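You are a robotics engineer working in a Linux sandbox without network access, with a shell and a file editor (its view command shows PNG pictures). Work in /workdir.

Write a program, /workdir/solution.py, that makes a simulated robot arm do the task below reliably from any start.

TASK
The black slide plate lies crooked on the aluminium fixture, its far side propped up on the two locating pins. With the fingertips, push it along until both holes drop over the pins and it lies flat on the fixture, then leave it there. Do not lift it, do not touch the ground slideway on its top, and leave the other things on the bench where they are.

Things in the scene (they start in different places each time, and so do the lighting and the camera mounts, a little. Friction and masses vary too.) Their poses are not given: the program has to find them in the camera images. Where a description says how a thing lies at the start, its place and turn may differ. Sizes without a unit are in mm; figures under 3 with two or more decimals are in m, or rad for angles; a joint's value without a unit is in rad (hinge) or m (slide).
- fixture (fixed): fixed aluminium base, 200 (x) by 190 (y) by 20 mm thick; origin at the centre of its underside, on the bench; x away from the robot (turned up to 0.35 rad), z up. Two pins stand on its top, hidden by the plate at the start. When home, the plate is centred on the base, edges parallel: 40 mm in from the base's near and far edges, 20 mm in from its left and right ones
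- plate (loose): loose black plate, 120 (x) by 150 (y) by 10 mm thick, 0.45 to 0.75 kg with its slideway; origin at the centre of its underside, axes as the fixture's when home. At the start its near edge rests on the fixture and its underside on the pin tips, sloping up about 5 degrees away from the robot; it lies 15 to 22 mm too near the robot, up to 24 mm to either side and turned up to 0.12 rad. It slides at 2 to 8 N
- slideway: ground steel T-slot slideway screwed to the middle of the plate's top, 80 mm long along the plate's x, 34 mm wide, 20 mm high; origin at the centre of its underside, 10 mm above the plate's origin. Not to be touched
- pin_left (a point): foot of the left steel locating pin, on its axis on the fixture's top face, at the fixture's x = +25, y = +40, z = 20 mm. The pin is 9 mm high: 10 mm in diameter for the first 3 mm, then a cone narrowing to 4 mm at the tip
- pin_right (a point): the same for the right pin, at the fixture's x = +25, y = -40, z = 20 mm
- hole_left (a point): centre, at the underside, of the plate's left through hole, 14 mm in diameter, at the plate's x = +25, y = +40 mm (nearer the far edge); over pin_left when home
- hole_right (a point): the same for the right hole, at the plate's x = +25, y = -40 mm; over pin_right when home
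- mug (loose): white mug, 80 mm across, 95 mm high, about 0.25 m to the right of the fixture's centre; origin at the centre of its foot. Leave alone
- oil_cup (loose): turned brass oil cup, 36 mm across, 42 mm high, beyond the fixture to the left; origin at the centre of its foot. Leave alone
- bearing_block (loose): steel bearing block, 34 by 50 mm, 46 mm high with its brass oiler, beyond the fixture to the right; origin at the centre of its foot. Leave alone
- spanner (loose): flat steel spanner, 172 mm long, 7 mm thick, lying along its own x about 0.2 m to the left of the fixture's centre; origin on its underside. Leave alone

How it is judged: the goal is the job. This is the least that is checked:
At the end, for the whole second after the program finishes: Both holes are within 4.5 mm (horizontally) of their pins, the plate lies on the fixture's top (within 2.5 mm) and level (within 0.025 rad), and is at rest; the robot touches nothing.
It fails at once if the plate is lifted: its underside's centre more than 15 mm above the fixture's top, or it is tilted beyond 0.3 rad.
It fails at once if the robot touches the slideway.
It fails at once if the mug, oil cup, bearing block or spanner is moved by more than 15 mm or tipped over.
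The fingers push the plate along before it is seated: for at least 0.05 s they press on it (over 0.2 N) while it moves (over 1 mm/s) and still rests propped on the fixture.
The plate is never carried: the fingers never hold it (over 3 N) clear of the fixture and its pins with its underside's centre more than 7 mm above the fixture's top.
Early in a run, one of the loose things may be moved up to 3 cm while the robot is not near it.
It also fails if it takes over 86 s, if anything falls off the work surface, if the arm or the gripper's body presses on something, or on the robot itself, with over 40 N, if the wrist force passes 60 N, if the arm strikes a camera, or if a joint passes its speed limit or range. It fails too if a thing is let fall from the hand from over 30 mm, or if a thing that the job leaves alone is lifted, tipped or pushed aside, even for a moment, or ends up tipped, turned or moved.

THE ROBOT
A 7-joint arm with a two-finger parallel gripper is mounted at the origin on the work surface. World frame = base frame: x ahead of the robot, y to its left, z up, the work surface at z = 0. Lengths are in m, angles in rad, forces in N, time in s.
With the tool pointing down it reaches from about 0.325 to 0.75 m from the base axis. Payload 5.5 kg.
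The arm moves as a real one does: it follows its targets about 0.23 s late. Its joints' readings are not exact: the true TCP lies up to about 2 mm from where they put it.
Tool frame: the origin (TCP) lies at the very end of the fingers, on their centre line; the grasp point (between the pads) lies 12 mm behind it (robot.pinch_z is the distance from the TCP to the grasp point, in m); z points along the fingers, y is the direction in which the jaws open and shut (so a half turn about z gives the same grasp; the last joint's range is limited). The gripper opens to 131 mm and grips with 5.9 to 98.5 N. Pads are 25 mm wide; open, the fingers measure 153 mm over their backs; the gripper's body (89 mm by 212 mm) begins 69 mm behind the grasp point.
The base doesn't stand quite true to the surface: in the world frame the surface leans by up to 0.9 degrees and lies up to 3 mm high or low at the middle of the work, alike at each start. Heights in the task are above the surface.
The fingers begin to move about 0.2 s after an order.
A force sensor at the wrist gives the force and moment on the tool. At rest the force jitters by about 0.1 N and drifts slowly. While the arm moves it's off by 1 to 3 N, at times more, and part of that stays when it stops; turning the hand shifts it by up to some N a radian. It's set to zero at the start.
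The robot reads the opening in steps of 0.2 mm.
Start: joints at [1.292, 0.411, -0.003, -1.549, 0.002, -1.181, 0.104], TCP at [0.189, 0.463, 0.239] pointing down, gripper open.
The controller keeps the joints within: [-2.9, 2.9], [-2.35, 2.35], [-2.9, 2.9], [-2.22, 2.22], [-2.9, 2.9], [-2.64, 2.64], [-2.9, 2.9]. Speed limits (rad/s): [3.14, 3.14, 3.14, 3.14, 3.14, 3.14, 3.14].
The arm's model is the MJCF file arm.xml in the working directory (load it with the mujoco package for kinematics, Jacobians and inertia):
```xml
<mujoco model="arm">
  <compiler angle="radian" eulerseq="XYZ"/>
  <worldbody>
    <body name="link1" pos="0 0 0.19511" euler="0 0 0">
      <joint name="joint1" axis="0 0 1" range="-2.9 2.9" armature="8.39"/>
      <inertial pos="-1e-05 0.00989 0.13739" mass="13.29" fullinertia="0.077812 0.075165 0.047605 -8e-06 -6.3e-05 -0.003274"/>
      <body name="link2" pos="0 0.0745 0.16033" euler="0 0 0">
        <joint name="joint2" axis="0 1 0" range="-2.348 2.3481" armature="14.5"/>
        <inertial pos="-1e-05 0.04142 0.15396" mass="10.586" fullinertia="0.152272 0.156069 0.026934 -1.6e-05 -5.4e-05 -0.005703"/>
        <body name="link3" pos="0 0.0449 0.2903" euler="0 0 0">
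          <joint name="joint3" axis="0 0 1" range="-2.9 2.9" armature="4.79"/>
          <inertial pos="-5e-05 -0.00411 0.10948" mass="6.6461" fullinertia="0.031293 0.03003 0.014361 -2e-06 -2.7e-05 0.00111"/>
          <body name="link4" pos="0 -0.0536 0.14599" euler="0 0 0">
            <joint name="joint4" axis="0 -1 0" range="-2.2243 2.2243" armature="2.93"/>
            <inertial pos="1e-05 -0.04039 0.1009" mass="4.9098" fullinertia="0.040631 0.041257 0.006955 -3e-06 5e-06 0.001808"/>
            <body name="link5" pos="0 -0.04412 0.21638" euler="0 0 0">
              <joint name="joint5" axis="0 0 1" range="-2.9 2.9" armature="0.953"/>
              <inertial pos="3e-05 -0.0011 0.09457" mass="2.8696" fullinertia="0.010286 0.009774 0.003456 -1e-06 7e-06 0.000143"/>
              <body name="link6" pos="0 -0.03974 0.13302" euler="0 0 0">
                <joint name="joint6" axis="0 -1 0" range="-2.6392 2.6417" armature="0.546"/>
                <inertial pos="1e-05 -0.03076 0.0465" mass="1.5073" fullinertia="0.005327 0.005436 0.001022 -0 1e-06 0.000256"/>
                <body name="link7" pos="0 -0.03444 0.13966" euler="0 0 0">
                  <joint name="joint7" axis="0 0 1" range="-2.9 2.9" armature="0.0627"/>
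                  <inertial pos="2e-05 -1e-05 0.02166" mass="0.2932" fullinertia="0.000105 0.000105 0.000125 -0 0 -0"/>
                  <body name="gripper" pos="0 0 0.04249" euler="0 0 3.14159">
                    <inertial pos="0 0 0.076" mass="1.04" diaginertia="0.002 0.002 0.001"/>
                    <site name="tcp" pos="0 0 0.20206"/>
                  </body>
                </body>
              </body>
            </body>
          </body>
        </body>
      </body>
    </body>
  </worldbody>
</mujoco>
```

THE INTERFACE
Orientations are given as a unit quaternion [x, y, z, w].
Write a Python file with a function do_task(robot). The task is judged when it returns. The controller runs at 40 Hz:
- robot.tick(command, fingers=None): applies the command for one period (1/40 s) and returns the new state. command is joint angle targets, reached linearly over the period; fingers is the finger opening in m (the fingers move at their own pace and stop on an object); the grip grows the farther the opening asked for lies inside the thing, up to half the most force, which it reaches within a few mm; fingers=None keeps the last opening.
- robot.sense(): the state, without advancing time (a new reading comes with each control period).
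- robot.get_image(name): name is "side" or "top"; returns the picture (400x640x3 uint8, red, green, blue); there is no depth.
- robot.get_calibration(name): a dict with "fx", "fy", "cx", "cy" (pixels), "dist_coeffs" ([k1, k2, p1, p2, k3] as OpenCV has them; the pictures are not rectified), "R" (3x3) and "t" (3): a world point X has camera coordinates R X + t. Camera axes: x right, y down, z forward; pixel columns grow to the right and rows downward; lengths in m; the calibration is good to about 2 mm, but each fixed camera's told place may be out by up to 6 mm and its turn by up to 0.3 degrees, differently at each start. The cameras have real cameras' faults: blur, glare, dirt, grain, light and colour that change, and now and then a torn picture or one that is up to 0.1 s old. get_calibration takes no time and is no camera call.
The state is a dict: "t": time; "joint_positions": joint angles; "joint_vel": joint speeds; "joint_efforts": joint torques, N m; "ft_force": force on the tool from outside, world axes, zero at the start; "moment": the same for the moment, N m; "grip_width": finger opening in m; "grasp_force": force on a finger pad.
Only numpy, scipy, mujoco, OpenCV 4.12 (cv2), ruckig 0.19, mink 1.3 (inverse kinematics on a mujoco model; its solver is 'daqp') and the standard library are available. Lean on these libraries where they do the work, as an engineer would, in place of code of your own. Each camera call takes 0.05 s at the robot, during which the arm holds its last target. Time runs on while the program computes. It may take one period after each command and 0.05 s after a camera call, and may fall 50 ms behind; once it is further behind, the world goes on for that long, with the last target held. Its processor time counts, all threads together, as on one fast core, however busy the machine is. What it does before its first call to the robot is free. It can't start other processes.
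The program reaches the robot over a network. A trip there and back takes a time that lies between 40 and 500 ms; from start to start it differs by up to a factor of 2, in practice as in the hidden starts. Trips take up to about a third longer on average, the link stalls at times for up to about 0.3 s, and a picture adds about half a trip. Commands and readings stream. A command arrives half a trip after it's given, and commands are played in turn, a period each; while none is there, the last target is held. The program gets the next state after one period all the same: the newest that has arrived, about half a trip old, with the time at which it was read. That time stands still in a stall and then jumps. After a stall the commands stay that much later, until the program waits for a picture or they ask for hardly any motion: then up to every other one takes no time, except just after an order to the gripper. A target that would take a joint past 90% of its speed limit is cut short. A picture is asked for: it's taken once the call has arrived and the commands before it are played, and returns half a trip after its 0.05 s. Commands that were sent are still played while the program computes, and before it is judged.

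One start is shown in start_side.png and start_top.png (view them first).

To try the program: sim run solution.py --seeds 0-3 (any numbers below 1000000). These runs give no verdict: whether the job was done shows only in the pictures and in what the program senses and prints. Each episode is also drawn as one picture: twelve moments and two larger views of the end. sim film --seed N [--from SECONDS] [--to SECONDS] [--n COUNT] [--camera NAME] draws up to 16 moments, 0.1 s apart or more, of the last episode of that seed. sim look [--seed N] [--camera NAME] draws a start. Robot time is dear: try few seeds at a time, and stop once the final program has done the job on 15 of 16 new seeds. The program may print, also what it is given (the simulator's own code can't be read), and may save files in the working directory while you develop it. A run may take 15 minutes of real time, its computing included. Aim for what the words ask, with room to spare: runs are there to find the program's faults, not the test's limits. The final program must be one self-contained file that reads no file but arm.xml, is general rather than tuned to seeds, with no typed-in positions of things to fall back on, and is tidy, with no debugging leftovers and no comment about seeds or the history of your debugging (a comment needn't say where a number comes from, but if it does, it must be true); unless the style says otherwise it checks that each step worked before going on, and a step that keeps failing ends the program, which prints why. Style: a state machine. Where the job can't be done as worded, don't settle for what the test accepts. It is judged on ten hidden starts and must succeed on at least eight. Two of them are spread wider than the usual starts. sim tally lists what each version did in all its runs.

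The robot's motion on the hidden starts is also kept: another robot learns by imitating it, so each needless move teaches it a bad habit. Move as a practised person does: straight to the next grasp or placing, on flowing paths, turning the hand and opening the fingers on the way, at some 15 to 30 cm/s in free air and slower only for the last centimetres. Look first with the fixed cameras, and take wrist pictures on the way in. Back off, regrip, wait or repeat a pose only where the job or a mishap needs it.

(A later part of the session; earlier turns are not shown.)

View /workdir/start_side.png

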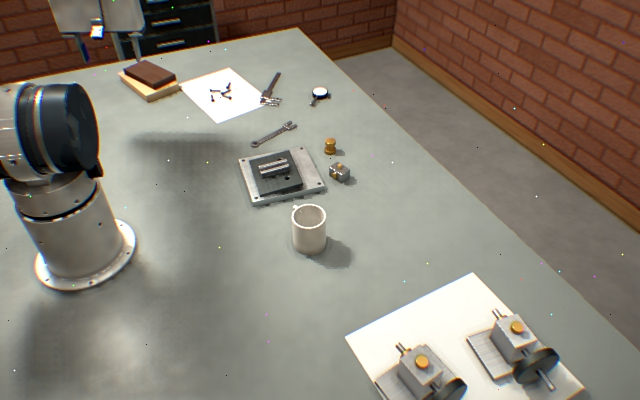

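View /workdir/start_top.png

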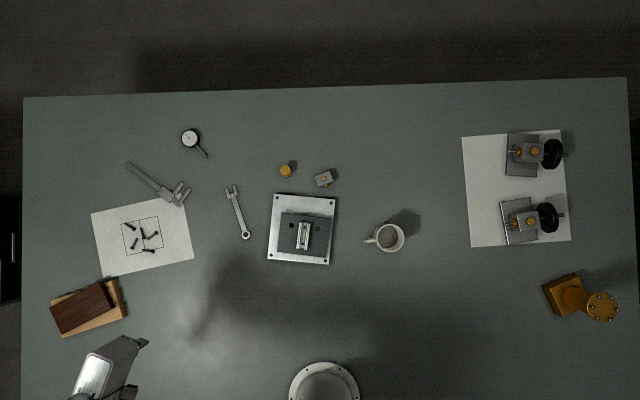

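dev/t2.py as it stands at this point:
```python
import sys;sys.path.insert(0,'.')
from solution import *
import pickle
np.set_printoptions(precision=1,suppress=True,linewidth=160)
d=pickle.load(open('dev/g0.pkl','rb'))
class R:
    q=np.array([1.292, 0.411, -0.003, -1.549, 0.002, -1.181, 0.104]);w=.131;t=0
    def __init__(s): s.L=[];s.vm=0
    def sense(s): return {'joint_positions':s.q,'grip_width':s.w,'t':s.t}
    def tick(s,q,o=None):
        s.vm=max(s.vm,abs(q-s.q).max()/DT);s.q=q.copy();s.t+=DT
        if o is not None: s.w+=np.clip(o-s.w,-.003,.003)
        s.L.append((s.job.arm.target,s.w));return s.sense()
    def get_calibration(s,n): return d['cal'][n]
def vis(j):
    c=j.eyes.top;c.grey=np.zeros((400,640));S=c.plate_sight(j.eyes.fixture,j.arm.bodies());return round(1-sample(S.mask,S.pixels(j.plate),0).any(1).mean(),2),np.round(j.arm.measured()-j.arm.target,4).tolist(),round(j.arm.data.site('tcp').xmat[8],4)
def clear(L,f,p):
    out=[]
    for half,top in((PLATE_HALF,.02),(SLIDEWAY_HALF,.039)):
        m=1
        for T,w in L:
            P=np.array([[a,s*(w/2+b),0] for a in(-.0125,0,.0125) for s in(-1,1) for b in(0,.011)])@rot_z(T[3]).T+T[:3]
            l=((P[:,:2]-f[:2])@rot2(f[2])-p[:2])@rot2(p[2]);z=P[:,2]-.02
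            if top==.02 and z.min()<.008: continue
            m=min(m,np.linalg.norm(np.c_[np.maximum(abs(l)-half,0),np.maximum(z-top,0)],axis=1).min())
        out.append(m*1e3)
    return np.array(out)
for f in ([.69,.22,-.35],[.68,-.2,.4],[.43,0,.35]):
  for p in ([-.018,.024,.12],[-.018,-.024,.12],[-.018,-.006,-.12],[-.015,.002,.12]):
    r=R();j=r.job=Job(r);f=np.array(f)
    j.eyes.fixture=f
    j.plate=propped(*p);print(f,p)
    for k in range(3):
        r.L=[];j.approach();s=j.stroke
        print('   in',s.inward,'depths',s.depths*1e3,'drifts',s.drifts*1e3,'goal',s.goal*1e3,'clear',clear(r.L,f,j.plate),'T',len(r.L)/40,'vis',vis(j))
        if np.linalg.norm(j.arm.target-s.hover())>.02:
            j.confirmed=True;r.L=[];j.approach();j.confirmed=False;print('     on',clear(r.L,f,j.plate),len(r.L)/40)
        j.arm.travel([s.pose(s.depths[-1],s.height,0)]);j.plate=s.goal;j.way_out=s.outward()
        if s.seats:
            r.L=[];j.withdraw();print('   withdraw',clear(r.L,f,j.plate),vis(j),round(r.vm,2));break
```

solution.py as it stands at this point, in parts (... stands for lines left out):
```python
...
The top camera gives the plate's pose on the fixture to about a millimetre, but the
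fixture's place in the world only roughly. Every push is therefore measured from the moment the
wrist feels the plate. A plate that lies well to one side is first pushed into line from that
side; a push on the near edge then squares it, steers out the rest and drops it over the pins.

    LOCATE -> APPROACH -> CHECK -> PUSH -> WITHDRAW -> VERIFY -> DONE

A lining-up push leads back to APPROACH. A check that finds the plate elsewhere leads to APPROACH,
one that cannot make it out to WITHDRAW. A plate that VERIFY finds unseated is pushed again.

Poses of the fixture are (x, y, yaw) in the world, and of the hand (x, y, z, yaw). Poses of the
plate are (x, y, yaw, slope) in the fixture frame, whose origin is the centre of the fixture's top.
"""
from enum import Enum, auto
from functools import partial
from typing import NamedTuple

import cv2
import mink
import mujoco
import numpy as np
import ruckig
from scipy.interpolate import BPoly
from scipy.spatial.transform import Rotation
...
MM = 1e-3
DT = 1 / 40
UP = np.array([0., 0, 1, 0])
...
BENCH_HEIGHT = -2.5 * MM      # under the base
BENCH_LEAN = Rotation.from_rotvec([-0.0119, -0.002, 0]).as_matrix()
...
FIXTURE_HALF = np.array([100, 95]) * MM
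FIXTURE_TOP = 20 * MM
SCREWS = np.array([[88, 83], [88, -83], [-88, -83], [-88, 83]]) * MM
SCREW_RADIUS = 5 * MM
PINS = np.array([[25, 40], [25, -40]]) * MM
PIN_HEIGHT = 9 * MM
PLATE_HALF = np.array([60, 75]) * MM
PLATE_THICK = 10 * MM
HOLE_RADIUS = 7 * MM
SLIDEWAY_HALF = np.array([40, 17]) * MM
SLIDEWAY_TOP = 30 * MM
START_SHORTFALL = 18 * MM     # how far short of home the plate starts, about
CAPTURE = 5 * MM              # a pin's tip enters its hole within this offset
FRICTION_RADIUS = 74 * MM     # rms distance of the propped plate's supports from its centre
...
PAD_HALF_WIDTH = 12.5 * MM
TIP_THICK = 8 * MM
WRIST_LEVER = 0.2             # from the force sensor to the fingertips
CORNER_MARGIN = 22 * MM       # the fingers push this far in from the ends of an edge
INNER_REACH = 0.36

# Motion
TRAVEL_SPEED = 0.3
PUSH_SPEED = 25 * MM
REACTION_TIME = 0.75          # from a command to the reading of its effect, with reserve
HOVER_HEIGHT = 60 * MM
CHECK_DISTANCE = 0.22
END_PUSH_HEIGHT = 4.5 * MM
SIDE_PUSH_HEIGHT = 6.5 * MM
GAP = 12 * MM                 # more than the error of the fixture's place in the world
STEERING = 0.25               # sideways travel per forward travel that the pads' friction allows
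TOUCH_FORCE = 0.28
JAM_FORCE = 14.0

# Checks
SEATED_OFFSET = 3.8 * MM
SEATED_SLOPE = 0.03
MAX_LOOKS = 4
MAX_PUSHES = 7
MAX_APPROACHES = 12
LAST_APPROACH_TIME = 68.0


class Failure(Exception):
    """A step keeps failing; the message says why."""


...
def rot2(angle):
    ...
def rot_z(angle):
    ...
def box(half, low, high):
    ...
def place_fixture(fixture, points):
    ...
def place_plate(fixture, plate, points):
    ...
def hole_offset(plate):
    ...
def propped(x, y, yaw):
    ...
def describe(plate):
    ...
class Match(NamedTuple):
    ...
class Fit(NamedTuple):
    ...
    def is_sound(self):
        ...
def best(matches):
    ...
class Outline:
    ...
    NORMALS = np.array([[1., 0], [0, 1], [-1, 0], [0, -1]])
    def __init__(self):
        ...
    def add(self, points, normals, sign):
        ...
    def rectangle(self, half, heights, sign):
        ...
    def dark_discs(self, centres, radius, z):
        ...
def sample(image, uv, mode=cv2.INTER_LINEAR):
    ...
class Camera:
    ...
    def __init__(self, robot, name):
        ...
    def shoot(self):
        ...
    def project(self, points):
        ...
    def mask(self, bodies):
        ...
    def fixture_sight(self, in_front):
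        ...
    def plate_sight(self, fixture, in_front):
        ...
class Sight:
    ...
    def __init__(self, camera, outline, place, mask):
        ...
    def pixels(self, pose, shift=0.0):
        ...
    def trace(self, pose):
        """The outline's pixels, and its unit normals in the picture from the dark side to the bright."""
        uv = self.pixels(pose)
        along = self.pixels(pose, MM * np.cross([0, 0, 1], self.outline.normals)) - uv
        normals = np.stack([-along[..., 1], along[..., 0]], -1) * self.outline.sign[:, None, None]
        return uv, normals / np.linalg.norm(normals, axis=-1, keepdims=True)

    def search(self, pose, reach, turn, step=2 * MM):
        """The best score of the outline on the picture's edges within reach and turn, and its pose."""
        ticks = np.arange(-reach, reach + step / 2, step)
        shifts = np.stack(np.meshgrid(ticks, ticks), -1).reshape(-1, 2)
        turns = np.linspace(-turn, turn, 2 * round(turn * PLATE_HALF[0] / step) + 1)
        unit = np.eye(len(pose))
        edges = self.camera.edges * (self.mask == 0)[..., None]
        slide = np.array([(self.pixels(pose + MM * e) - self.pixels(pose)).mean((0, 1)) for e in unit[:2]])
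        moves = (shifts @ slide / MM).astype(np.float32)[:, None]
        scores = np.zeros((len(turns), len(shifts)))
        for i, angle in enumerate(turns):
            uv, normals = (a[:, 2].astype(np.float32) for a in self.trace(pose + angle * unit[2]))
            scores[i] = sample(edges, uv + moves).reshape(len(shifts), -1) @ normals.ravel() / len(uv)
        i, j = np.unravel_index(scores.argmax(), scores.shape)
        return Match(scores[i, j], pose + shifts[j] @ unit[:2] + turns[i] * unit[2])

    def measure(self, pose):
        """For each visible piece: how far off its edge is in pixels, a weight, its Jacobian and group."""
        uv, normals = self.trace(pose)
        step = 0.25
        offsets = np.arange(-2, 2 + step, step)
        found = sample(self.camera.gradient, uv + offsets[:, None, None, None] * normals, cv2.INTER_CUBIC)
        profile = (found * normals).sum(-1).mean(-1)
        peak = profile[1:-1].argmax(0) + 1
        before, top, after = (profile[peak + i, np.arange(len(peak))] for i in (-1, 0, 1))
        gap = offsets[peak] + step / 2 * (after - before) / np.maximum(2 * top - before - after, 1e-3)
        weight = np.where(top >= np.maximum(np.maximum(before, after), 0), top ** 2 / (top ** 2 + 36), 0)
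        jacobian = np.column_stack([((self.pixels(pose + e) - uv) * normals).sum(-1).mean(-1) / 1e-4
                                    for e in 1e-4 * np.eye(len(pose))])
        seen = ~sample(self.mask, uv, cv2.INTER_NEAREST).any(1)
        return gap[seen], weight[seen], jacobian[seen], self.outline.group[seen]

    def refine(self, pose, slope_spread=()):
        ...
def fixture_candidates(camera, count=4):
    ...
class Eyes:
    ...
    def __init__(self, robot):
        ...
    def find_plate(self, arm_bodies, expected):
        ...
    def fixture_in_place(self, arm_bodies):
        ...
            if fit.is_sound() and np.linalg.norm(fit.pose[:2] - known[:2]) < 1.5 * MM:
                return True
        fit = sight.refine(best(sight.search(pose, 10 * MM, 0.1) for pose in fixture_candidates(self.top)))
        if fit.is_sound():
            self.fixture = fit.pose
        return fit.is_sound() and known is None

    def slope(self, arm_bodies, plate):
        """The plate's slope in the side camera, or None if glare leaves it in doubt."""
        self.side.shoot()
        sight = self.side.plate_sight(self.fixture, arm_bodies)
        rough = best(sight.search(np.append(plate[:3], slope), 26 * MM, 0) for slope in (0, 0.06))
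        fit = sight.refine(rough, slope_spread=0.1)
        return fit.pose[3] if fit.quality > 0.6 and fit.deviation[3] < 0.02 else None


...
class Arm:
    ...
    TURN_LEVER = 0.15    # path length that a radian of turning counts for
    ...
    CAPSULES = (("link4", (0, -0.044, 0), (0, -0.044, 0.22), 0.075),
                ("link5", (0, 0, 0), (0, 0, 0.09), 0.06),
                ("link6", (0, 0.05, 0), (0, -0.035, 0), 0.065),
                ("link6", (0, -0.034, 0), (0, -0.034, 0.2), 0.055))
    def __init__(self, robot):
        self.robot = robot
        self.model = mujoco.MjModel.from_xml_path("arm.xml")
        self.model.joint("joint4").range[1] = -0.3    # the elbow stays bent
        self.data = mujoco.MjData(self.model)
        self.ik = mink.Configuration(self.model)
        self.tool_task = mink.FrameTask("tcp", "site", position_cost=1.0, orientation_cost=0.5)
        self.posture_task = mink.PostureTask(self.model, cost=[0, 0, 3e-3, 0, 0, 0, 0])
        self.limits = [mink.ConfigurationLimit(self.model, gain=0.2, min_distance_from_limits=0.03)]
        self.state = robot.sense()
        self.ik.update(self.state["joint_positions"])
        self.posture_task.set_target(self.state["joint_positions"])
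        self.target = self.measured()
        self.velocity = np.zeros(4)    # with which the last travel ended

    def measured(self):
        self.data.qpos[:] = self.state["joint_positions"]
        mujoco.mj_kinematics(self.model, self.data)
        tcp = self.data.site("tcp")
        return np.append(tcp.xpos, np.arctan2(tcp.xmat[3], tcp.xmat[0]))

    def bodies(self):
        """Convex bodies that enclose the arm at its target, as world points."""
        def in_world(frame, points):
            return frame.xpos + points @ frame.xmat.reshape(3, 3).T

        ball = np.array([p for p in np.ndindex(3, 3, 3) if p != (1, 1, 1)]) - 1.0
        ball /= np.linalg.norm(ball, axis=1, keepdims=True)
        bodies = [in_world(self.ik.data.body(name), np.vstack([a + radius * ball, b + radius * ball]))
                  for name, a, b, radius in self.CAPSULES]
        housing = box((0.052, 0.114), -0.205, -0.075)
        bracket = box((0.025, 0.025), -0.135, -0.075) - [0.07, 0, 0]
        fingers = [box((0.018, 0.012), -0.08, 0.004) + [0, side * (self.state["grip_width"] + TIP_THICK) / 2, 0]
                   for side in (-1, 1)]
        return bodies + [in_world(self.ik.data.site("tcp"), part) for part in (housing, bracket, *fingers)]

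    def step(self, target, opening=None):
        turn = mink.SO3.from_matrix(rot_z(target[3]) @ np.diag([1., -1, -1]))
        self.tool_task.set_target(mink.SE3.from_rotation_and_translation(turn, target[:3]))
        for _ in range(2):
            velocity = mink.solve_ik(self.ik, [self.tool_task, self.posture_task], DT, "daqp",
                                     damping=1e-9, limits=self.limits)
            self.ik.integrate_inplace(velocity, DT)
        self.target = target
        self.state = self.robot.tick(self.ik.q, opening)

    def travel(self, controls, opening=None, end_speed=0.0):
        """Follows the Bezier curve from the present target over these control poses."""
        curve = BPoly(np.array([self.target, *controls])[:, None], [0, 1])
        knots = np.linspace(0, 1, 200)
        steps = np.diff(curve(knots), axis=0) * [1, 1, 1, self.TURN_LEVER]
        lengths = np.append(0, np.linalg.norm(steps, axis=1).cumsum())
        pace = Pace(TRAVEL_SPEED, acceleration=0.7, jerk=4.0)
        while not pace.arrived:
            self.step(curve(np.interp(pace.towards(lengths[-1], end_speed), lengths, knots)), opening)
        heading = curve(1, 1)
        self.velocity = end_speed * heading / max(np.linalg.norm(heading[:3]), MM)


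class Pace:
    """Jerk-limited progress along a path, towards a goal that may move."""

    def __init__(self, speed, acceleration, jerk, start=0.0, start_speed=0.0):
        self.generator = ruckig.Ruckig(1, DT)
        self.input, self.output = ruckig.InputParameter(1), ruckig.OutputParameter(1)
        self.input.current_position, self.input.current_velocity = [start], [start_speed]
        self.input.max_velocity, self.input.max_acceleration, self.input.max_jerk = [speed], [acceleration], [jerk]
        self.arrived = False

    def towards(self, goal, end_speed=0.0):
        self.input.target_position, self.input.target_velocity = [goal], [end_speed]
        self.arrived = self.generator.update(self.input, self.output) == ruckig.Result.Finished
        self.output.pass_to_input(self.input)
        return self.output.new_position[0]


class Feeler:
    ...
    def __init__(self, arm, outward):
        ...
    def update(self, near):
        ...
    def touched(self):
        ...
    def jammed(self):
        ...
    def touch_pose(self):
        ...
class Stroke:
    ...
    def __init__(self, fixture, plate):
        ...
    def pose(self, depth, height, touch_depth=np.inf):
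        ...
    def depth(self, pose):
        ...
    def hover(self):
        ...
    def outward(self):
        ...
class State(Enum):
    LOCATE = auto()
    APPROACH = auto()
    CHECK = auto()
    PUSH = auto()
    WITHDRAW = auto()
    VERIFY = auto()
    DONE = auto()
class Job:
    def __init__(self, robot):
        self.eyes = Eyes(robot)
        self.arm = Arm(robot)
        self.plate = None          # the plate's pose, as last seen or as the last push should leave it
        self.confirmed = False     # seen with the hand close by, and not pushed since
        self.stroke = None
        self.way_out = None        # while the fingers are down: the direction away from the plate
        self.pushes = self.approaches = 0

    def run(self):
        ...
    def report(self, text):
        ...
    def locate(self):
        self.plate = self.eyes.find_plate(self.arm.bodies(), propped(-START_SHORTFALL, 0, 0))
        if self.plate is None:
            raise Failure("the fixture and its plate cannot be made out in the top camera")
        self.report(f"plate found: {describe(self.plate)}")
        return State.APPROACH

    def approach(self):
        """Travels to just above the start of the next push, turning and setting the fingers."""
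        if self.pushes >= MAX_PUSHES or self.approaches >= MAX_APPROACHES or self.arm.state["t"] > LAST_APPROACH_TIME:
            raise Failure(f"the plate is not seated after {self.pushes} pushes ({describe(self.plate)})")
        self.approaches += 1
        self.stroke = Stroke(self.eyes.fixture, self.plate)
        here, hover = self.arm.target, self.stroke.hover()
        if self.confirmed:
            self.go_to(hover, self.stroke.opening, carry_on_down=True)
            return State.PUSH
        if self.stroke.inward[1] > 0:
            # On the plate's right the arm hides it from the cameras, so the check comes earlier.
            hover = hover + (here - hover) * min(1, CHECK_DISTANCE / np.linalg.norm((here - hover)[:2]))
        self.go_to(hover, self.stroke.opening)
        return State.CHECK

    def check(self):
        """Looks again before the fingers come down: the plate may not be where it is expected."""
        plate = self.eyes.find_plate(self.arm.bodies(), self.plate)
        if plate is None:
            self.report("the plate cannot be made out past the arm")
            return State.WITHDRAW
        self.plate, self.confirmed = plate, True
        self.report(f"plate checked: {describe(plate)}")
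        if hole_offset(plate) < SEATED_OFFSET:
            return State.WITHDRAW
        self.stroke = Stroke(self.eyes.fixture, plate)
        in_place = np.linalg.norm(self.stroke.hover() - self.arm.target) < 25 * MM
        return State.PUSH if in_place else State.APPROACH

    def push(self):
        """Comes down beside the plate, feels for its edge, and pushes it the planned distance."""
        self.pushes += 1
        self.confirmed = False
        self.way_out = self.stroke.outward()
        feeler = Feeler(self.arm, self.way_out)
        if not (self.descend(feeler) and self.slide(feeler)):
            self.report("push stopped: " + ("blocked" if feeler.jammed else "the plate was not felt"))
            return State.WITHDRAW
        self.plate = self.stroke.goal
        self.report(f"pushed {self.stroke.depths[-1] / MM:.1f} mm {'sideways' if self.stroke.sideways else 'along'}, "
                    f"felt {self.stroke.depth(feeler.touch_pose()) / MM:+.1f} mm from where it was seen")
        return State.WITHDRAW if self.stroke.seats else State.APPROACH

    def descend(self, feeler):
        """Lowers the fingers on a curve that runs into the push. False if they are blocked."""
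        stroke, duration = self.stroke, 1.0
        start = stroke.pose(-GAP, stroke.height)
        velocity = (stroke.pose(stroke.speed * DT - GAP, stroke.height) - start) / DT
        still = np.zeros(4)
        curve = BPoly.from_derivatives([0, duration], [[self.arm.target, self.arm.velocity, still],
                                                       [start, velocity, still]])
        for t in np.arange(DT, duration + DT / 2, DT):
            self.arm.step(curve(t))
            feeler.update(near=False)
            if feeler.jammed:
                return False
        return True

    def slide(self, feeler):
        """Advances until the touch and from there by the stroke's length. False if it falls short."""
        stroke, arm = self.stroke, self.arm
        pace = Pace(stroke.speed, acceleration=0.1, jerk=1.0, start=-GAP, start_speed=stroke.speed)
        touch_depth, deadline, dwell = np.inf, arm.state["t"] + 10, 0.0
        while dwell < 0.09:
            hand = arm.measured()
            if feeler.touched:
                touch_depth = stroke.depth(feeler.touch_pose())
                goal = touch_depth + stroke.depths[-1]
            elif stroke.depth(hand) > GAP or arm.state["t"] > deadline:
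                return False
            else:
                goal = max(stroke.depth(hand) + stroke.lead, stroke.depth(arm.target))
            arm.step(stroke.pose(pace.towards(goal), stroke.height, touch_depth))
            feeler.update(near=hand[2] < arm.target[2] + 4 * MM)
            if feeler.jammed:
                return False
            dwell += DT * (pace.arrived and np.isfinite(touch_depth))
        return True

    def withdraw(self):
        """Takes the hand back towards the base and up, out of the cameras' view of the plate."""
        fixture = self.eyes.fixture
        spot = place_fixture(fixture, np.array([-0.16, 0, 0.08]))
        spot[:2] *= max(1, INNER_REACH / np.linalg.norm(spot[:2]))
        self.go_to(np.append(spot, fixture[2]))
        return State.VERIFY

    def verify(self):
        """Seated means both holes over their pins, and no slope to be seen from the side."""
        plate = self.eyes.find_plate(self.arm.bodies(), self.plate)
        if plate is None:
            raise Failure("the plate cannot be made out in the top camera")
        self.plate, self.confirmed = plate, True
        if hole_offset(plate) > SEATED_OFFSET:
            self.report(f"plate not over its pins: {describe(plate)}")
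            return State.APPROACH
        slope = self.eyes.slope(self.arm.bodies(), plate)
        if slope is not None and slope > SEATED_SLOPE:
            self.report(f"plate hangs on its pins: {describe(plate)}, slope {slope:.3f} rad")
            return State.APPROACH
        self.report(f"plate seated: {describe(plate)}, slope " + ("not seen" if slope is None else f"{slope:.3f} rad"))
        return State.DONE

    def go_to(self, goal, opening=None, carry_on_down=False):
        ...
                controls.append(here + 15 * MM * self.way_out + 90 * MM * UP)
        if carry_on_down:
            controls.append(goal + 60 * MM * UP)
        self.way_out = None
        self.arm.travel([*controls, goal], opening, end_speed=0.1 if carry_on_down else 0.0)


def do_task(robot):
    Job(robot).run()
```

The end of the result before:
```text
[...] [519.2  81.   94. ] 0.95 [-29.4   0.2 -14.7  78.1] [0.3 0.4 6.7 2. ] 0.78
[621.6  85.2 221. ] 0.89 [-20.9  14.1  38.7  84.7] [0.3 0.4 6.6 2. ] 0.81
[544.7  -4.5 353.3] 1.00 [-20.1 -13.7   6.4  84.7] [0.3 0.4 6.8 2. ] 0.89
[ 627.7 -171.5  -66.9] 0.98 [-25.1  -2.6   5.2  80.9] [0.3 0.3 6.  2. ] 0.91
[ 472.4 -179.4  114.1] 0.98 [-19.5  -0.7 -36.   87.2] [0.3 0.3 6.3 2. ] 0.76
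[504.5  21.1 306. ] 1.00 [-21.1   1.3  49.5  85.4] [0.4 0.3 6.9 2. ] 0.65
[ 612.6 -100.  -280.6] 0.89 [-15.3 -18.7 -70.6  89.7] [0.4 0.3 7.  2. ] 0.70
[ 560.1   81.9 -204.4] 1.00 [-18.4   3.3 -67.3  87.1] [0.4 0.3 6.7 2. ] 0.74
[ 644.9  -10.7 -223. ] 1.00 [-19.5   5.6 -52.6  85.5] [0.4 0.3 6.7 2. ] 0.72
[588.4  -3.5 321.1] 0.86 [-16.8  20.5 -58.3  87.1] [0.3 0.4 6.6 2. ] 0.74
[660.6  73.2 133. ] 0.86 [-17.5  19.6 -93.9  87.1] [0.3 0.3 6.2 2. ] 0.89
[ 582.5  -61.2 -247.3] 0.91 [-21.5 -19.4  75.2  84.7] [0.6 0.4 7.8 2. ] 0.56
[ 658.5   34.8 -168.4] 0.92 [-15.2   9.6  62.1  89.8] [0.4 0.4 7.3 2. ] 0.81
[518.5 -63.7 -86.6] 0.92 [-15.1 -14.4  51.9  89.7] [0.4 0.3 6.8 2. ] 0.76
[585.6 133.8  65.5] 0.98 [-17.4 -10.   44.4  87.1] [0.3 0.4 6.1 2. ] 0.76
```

```bash
cd /workdir; python - <<'E'
s=open('solution.py').read()
def rep(a,b):
    global s
    assert s.count(a)==1,a
    s=s.replace(a,b)
def between(a,b,new):
    global s
    i=s.index(a);j=s.index(b,i);s=s[:i]+new+s[j:]
between('''        self.ik = mink.Configuration''','    def measured','''        self.tool_task = mink.FrameTask("tcp", "site", position_cost=10.0, orientation_cost=0.5)
        self.posture_task = mink.PostureTask(self.model, cost=[0, 0, 0.2, 0, 0, 0, 0])
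        speeds = {self.model.joint(i).name: JOINT_SPEED for i in range(self.model.njnt)}
        self.limits = [mink.ConfigurationLimit(self.model, gain=0.3, min_distance_from_limits=0.03),
                       mink.VelocityLimit(self.model, speeds)]
        self.state = robot.sense()
        self.command = mink.Configuration(self.model, self.state["joint_positions"])
        self.preview = mink.Configuration(self.model, self.state["joint_positions"])
        self.posture_task.set_target(self.state["joint_positions"])
        self.target = self.measured()

''')
rep('''    def bodies(self):
        """Convex bodies that enclose the arm at its target, as world points."""
''','''    def solve(self, configuration, pose, duration, steps):
        """Moves a joint configuration towards the hand pose, as far as it gets in the duration."""
        turn = mink.SO3.from_matrix(rot_z(pose[3]) @ np.diag([1., -1, -1]))
        self.tool_task.set_target(mink.SE3.from_rotation_and_translation(turn, pose[:3]))
        for _ in range(steps):
            velocity = mink.solve_ik(configuration, [self.tool_task, self.posture_task], duration / steps,
                                     "daqp", damping=1e-3, limits=self.limits)
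            configuration.integrate_inplace(velocity, duration / steps)

    def bodies(self, pose=None):
        """Convex bodies, as world points, that enclose the arm with the hand at a pose or at its target."""
''')
rep('''        ball = np.array([p for''','''        data = self.command.data
        if pose is not None:
            self.solve(self.preview, pose, duration=2.0, steps=8)
            data = self.preview.data
        ball = np.array([p for''')
s=s.replace('self.ik.data.','data.')
between('    def step(self','class Pace','''    def step(self, target, opening=None):
        self.solve(self.command, target, DT, steps=2)
        self.target = target
        self.state = self.robot.tick(self.command.q, opening)

    def path(self, controls):
        """A pose for each period along the Bezier curve from the target over these control poses."""
        curve = BPoly(np.array([self.target, *controls])[:, None], [0, 1])
        knots = np.linspace(0, 1, 200)
        steps = np.diff(curve(knots), axis=0) * [1, 1, 1, self.TURN_LEVER]
        lengths = np.append(0, np.linalg.norm(steps, axis=1).cumsum())
        pace, progress = Pace(TRAVEL_SPEED, acceleration=0.7, jerk=4.0), []
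        while not pace.arrived:
            progress.append(pace.towards(lengths[-1]))
        return curve(np.interp(progress, lengths, knots))

    def follow(self, poses, opening=None):
        for pose in poses:
            self.step(pose, opening)


''')
rep('''goal, end_speed=0.0):
        self.input.target_position, self.input.target_velocity = [goal], [end_speed]''','''goal):
        self.input.target_position = [goal]''')
rep('''    def search(self, pose''','''    def visible(self, pose):
        return ~sample(self.mask, self.pixels(pose), cv2.INTER_NEAREST).any(1)

    def search(self, pose''')
rep('seen = ~sample(self.mask, uv, cv2.INTER_NEAREST).any(1)','seen = self.visible(pose)')
rep('''    def slope(self''','''    def share_in_view(self, arm_bodies, plate):
        return self.top.plate_sight(self.fixture, arm_bodies).visible(plate).mean()

    def slope(self''')
rep('CHECK_DISTANCE = 0.22\n','')
rep('TRAVEL_SPEED = 0.3\n','TRAVEL_SPEED = 0.3\nJOINT_SPEED = 2.2\n')
rep('HOVER_HEIGHT = 60 * MM\n','HOVER_HEIGHT = 60 * MM\nDESCENT_TICKS = 40\nBLEND_TICKS = 16              # the descent begins this long before the travel to it ends\n')
rep('MAX_APPROACHES = 12\nLAST_APPROACH_TIME = 68.0','LAST_PUSH_TIME = 66.0')
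rep('MAX_LOOKS = 4','CLEAR_VIEW = 0.7              # share of the plate\'s outline that a look needs\nMAX_LOOKS = 4')
rep('''        self.confirmed = False     # seen with the hand close by, and not pushed since
        self.stroke = None
''','')
rep('self.pushes = self.approaches = 0','self.pushes = 0')
between('    def approach(self)','    def slide(','''    def approach(self):
        """Heads for the start of the next push, as far as the arm leaves the plate in view."""
        stroke = Stroke(self.eyes.fixture, self.plate)
        hover = stroke.hover()
        back = self.arm.target - hover if self.way_out is None else stroke.outward()
        self.arm.follow(self.path_to(self.viewpoint(hover, back, CLEAR_VIEW)), stroke.opening)
        return State.CHECK

    def check(self):
        """Looks again before the fingers come down: the plate may not be where it is expected."""
        plate = self.eyes.find_plate(self.arm.bodies(), self.plate)
        if plate is None:
            self.report("the plate cannot be made out past the arm")
            return State.WITHDRAW
        self.plate = plate
        self.report(f"plate checked: {describe(plate)}")
        return State.WITHDRAW if hole_offset(plate) < SEATED_OFFSET else State.PUSH

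    def push(self):
        """Comes down beside the plate, feels for its edge, and pushes it the planned distance."""
        if self.pushes >= MAX_PUSHES or self.arm.state["t"] > LAST_PUSH_TIME:
            raise Failure(f"the plate is not seated after {self.pushes} pushes ({describe(self.plate)})")
        self.pushes += 1
        stroke = Stroke(self.eyes.fixture, self.plate)
        feeler = Feeler(self.arm, stroke.outward())
        pushed = self.descend(stroke, feeler) and self.slide(stroke, feeler)
        self.way_out = stroke.outward()
        if not pushed:
            self.report("push stopped: " + ("blocked" if feeler.jammed else "the plate was not felt"))
            return State.WITHDRAW
        self.plate = stroke.goal
        self.report(f"pushed {stroke.depths[-1] / MM:.1f} mm {'sideways' if stroke.sideways else 'along'}, "
                    f"felt {stroke.depth(feeler.touch_pose()) / MM:+.1f} mm from where it was seen")
        return State.WITHDRAW if stroke.seats else State.APPROACH

    def descend(self, stroke, feeler):
        """Travels over the start and down on a curve that runs into the push. False if blocked."""
        hover, start = stroke.hover(), stroke.pose(-GAP, stroke.height)
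        travel = self.path_to(hover)
        per_tick = stroke.pose(stroke.speed * DT - GAP, stroke.height) - start
        still = np.zeros(4)
        curve = BPoly.from_derivatives([0, DESCENT_TICKS], [[hover, still, still], [start, per_tick, still]])
        descent, blend = curve(np.arange(DESCENT_TICKS) + 1), travel[-BLEND_TICKS:]
        descent[:len(blend)] += blend - hover
        self.arm.follow(travel[:-BLEND_TICKS], stroke.opening)
        for pose in descent:
            self.arm.step(pose, stroke.opening)
            feeler.update(near=False)
            if feeler.jammed:
                return False
        return True

''')
rep('def slide(self, feeler):','def slide(self, stroke, feeler):')
rep('        stroke, arm = self.stroke, self.arm\n','        arm = self.arm\n')
between('        spot = place_fixture','        return State.VERIFY','''        spot = np.append(place_fixture(fixture, np.array([-0.15, 0, 0.08])), fixture[2])
        back = np.append(rot_z(fixture[2]) @ [-1, 0.3, 0.3], 0)
        self.arm.follow(self.path_to(self.viewpoint(spot, back, 0.9)))
''')
rep('self.plate, self.confirmed = plate, True','self.plate = plate')
rep('''{describe(plate)}")
            return State.APPROACH
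        slope''','''{describe(plate)}")
            return State.PUSH
        slope''')
rep('''rad")
            return State.APPROACH''','''rad")
            return State.PUSH''')
between('    def go_to','def do_task','''    def viewpoint(self, pose, back, share):
        """The nearest pose in the direction back at which that share of the plate is in view."""
        step = back * 30 * MM / np.linalg.norm(back[:3])
        for _ in range(14):
            at_inner_reach = np.linalg.norm((pose + step)[:2]) < INNER_REACH
            if at_inner_reach or self.eyes.share_in_view(self.arm.bodies(pose), self.plate) >= share:
                break
            pose = pose + step
        return pose

    def path_to(self, goal):
        """One arc to the goal: lowered fingers first leave the edge, and the hand turns above the plate."""
        here, controls = self.arm.target, []
        if self.way_out is not None:
            controls.append(here + 18 * MM * self.way_out + 8 * MM * UP)
            if abs(goal[3] - here[3]) > 0.1 or (goal - here) @ self.way_out < 0:
                controls.append(here + 15 * MM * self.way_out + 90 * MM * UP)
        self.way_out = None
        return self.arm.path([*controls, goal])


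''')
between('A lining-up push leads','Poses of the fixture','''A lining-up push leads back to APPROACH. A check that cannot make the plate out, or a push that is
blocked or feels nothing, leads to WITHDRAW. A plate that VERIFY finds unseated is pushed again.

''')
open('solution.py','w').write(s)
t=open('dev/t2.py').read()
t=t[:t.index('for f in (')].replace("def vis(j):","def vis0(j):")+'''
def vis(j): return round(j.eyes.share_in_view(j.arm.bodies(),j.plate),2)
class NF:
    jammed=False
    def update(s,near):pass
import time
for f in ([.69,.22,-.35],[.68,-.2,.4],[.65,-.16,-.35],[.55,0,0],[.43,0,.35],[.46,-.2,.3]):
  for p in ([-.018,.024,.12],[-.018,-.024,.12],[-.015,.002,.12]):
    r=R();j=r.job=Job(r);f=np.array(f);j.eyes.fixture=f;j.eyes.top.grey=np.zeros((400,640))
    j.plate=propped(*p);print(f*100,p)
    for k in range(3):
        r.L=[];j.approach();s=Stroke(f,j.plate);a=(clear(r.L,f,j.plate),len(r.L)/40,vis(j),(j.arm.target-s.hover())[:3]*1e3)
        r.L=[];j.descend(s,NF());b=(clear(r.L,f,j.plate),len(r.L)/40)
        j.arm.follow([s.pose(x,s.height,0) for x in np.linspace(-GAP,s.depths[-1],60)]);j.plate=s.goal;j.way_out=s.outward()
        print('   ',s.inward,*a,'|',*b,'err',(j.arm.measured()-j.arm.target)*1e3,'tilt %.3f'%np.arccos(-j.arm.data.site('tcp').xmat[8]))
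        if s.seats:
            r.L=[];j.withdraw();print('    withdraw',clear(r.L,f,j.plate),vis(j),'vmax',round(r.vm,2));break
'''
open('dev/t2.py','w').write(t)
E
python dev/t2.py
python - <<'E'
import pickle,cv2,numpy as np
T=[]
for k in range(8):
    d=pickle.load(open(f'/workdir/dev/r{k}.pkl','rb'));P=[p[2] for p in d['pics'] if p[0]=='top']
    g=lambda i:cv2.cvtColor(P[i],cv2.COLOR_RGB2GRAY)[100:300,170:450]
    T.append(cv2.resize(cv2.merge([g(0),g(0),g(-1)]),None,fx=1.5,fy=1.5))
T.append(cv2.resize(cv2.imread(open('/workdir/dev/looks.txt').read().split()[1::2][33])[170:270,220:360],None,fx=3,fy=3,interpolation=2))
cv2.imwrite('/workdir/dev/z.png',np.vstack([np.hstack(T[i:i+3]) for i in (0,3,6)]))
E
```

View /workdir/dev/z.png

```text
[ 69.  22. -35.] [-0.018, 0.024, 0.12]
    [ 0. -1.] [39.6 78.8] 2.45 0.91 [0. 0. 0.] | [18.1 70.6] 1.0 err [0. 0. 0. 0.] tilt 0.000
    [1. 0.] [ 6.3 23.4] 1.65 1.0 [0. 0. 0.] | [20.7 48.1] 1.0 err [-0. -0. -0. -0.] tilt 0.000
    withdraw [13.9 41. ] 1.0 vmax 1.89
[ 69.  22. -35.] [-0.018, -0.024, 0.12]
    [0. 1.] [99.9 97.8] 2.4 0.89 [-134.7  109.4   47.9] | [16.7 50.1] 1.975 err [-0. -0. -0.  0.] tilt 0.000
    [1. 0.] [ 4.8 24.4] 1.65 1.0 [-0. -0.  0.] | [20.7 48.1] 1.0 err [-0. -0. -0. -0.] tilt 0.000
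    withdraw [13.9 41. ] 1.0 vmax 1.41
[ 69.  22. -35.] [-0.015, 0.002, 0.12]
    [1. 0.] [55.6 74.3] 2.325 0.98 [0. 0. 0.] | [21.  48.6] 1.0 err [-0. -0. -0. -0.] tilt 0.000
    withdraw [13.9 41. ] 1.0 vmax 0.51
[ 68. -20.  40.] [-0.018, 0.024, 0.12]
    [ 0. -1.] [ 91.2 136.4] 2.8 0.8 [-34.8  47.   13.5] | [16.5 70.6] 1.4 err [-0.  0. -0. -0.] tilt 0.000
    [1. 0.] [ 3.2 28.7] 1.75 0.89 [-55.3 -23.4   0. ] | [15.9 47.9] 1.4 err [-0.  0. -0. -0.] tilt 0.000
    withdraw [ 4.6 40.9] 1.0 vmax 1.22
[ 68. -20.  40.] [-0.018, -0.024, 0.12]
    [0. 1.] [115.7 148.8] 2.975 0.74 [-167.8  244.    48.3] | [11.7 36.2] 2.275 err [ 0. -0.  0.  0.] tilt 0.000
    [1. 0.] [ 0.  29.8] 1.75 0.89 [-55.3 -23.4   0. ] | [15.9 47.9] 1.4 err [-0.  0. -0. -0.] tilt 0.000
    withdraw [ 4.6 40.9] 1.0 vmax 2.2
[ 68. -20.  40.] [-0.015, 0.002, 0.12]
    [1. 0.] [78.1 86.7] 3.025 0.83 [-53.6 105.   22.6] | [16.  48.5] 1.65 err [-0.  0. -0. -0.] tilt 0.000
    withdraw [ 4.6 40.9] 1.0 vmax 0.78
[ 65. -16. -35.] [-0.018, 0.024, 0.12]
    [ 0. -1.] [57.5 96.5] 2.85 0.81 [-20.5  20.8   6.9] | [16.9 70.6] 1.225 err [-0.  0. -0. -0.] tilt 0.000
    [1. 0.] [ 3.2 27.8] 1.7 0.83 [-28.2  10.3   0. ] | [17.8 48.1] 1.225 err [-0.  0. -0. -0.] tilt 0.000
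    withdraw [ 6.7 41. ] 1.0 vmax 1.5
[ 65. -16. -35.] [-0.018, -0.024, 0.12]
    [0. 1.] [100.9 121.3] 3.0 0.89 [-114.1  206.7   43.3] | [11.7 39.7] 2.125 err [ 0. -0.  0.  0.] tilt 0.000
    [1. 0.] [ 0.  28.8] 1.7 0.83 [-28.2  10.3   0. ] | [17.8 48.1] 1.225 err [-0.  0. -0. -0.] tilt 0.000
    withdraw [ 6.7 41. ] 1.0 vmax 1.39
[ 65. -16. -35.] [-0.015, 0.002, 0.12]
    [1. 0.] [81.9 98.1] 2.95 0.78 [-14.2  25.5   6.9] | [18.  48.6] 1.25 err [-0.  0. -0. -0.] tilt 0.000
    withdraw [ 6.7 41. ] 1.0 vmax 0.71
[55.  0.  0.] [-0.018, 0.024, 0.12]
    [ 0. -1.] [41.6 79.4] 2.275 0.81 [0. 0. 0.] | [17.8 70.6] 1.0 err [-0.  0. -0. -0.] tilt 0.000
    [1. 0.] [ 5.4 25.8] 1.65 1.0 [0. 0. 0.] | [18.6 48. ] 1.0 err [-0.  0. -0. -0.] tilt 0.000
    withdraw [ 8.6 41. ] 1.0 vmax 1.51
[55.  0.  0.] [-0.018, -0.024, 0.12]
    [0. 1.] [88.2 96.2] 2.55 0.89 [-105.5  175.5   46.6] | [15.3 38.3] 2.025 err [ 0. -0.  0.  0.] tilt 0.000
    [1. 0.] [ 2.5 26.9] 1.65 1.0 [0. 0. 0.] | [18.6 48. ] 1.0 err [-0.  0. -0. -0.] tilt 0.000
    withdraw [ 8.6 41. ] 1.0 vmax 1.45
[55.  0.  0.] [-0.015, 0.002, 0.12]
    [1. 0.] [57.2 74.7] 2.55 1.0 [-0.  0.  0.] | [18.8 48.6] 1.0 err [-0.  0. -0. -0.] tilt 0.000
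    withdraw [ 8.6 41. ] 1.0 vmax 0.75
[43.  0. 35.] [-0.018, 0.024, 0.12]
    [ 0. -1.] [41.5 79.4] 2.05 0.8 [0. 0. 0.] | [17.8 70.6] 1.0 err [-0.  0. -0. -0.] tilt 0.000
    [1. 0.] [ 5.4 25.8] 1.65 0.98 [0. 0. 0.] | [18.5 47.9] 1.0 err [ 0. -0.  0.  0.] tilt 0.004
    withdraw [ 8.5 40.9] 1.0 vmax 1.34
[43.  0. 35.] [-0.018, -0.024, 0.12]
    [0. 1.] [89.4 79.8] 2.375 0.76 [-88.8 183.7  49.5] | [15.8 38.4] 2.0 err [ 0. -0.  0.  0.] tilt 0.000
    [1. 0.] [ 2.5 26.9] 1.65 0.98 [ 0. -0.  0.] | [18.5 47.9] 1.0 err [ 0. -0.  0.  0.] tilt 0.004
    withdraw [ 8.5 40.9] 1.0 vmax 1.94
[43.  0. 35.] [-0.015, 0.002, 0.12]
    [1. 0.] [57.2 65.9] 2.525 0.98 [0. 0. 0.] | [18.6 48.5] 1.0 err [ 0. -0.  0.  0.] tilt 0.004
    withdraw [ 8.5 40.9] 1.0 vmax 1.01
[ 46. -20.  30.] [-0.018, 0.024, 0.12]
    [ 0. -1.] [ 66.2 108.4] 2.55 0.8 [-10.   27.1   8. ] | [17.  70.7] 1.225 err [-0.  0. -0. -0.] tilt 0.000
    [1. 0.] [ 3.2 28.2] 1.65 0.98 [0. 0. 0.] | [16.7 47.9] 1.0 err [-0.  0. -0.  0.] tilt 0.000
    withdraw [ 4.6 40.9] 1.0 vmax 1.29
[ 46. -20.  30.] [-0.018, -0.024, 0.12]
    [0. 1.] [86.9 97.9] 2.875 0.72 [-85.7 219.9  43.4] | [11.7 37.2] 2.075 err [ 0. -0.  0.  0.] tilt 0.000
    [1. 0.] [ 0.  29.3] 1.65 0.98 [0. 0. 0.] | [16.7 47.9] 1.0 err [-0.  0. -0.  0.] tilt 0.000
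    withdraw [ 4.6 40.9] 1.0 vmax 1.69
[ 46. -20.  30.] [-0.015, 0.002, 0.12]
    [1. 0.] [58.9 65.9] 3.15 1.0 [-0.  0.  0.] | [16.9 48.5] 1.0 err [-0. -0. -0.  0.] tilt 0.000
    withdraw [ 4.6 40.9] 1.0 vmax 1.11
```

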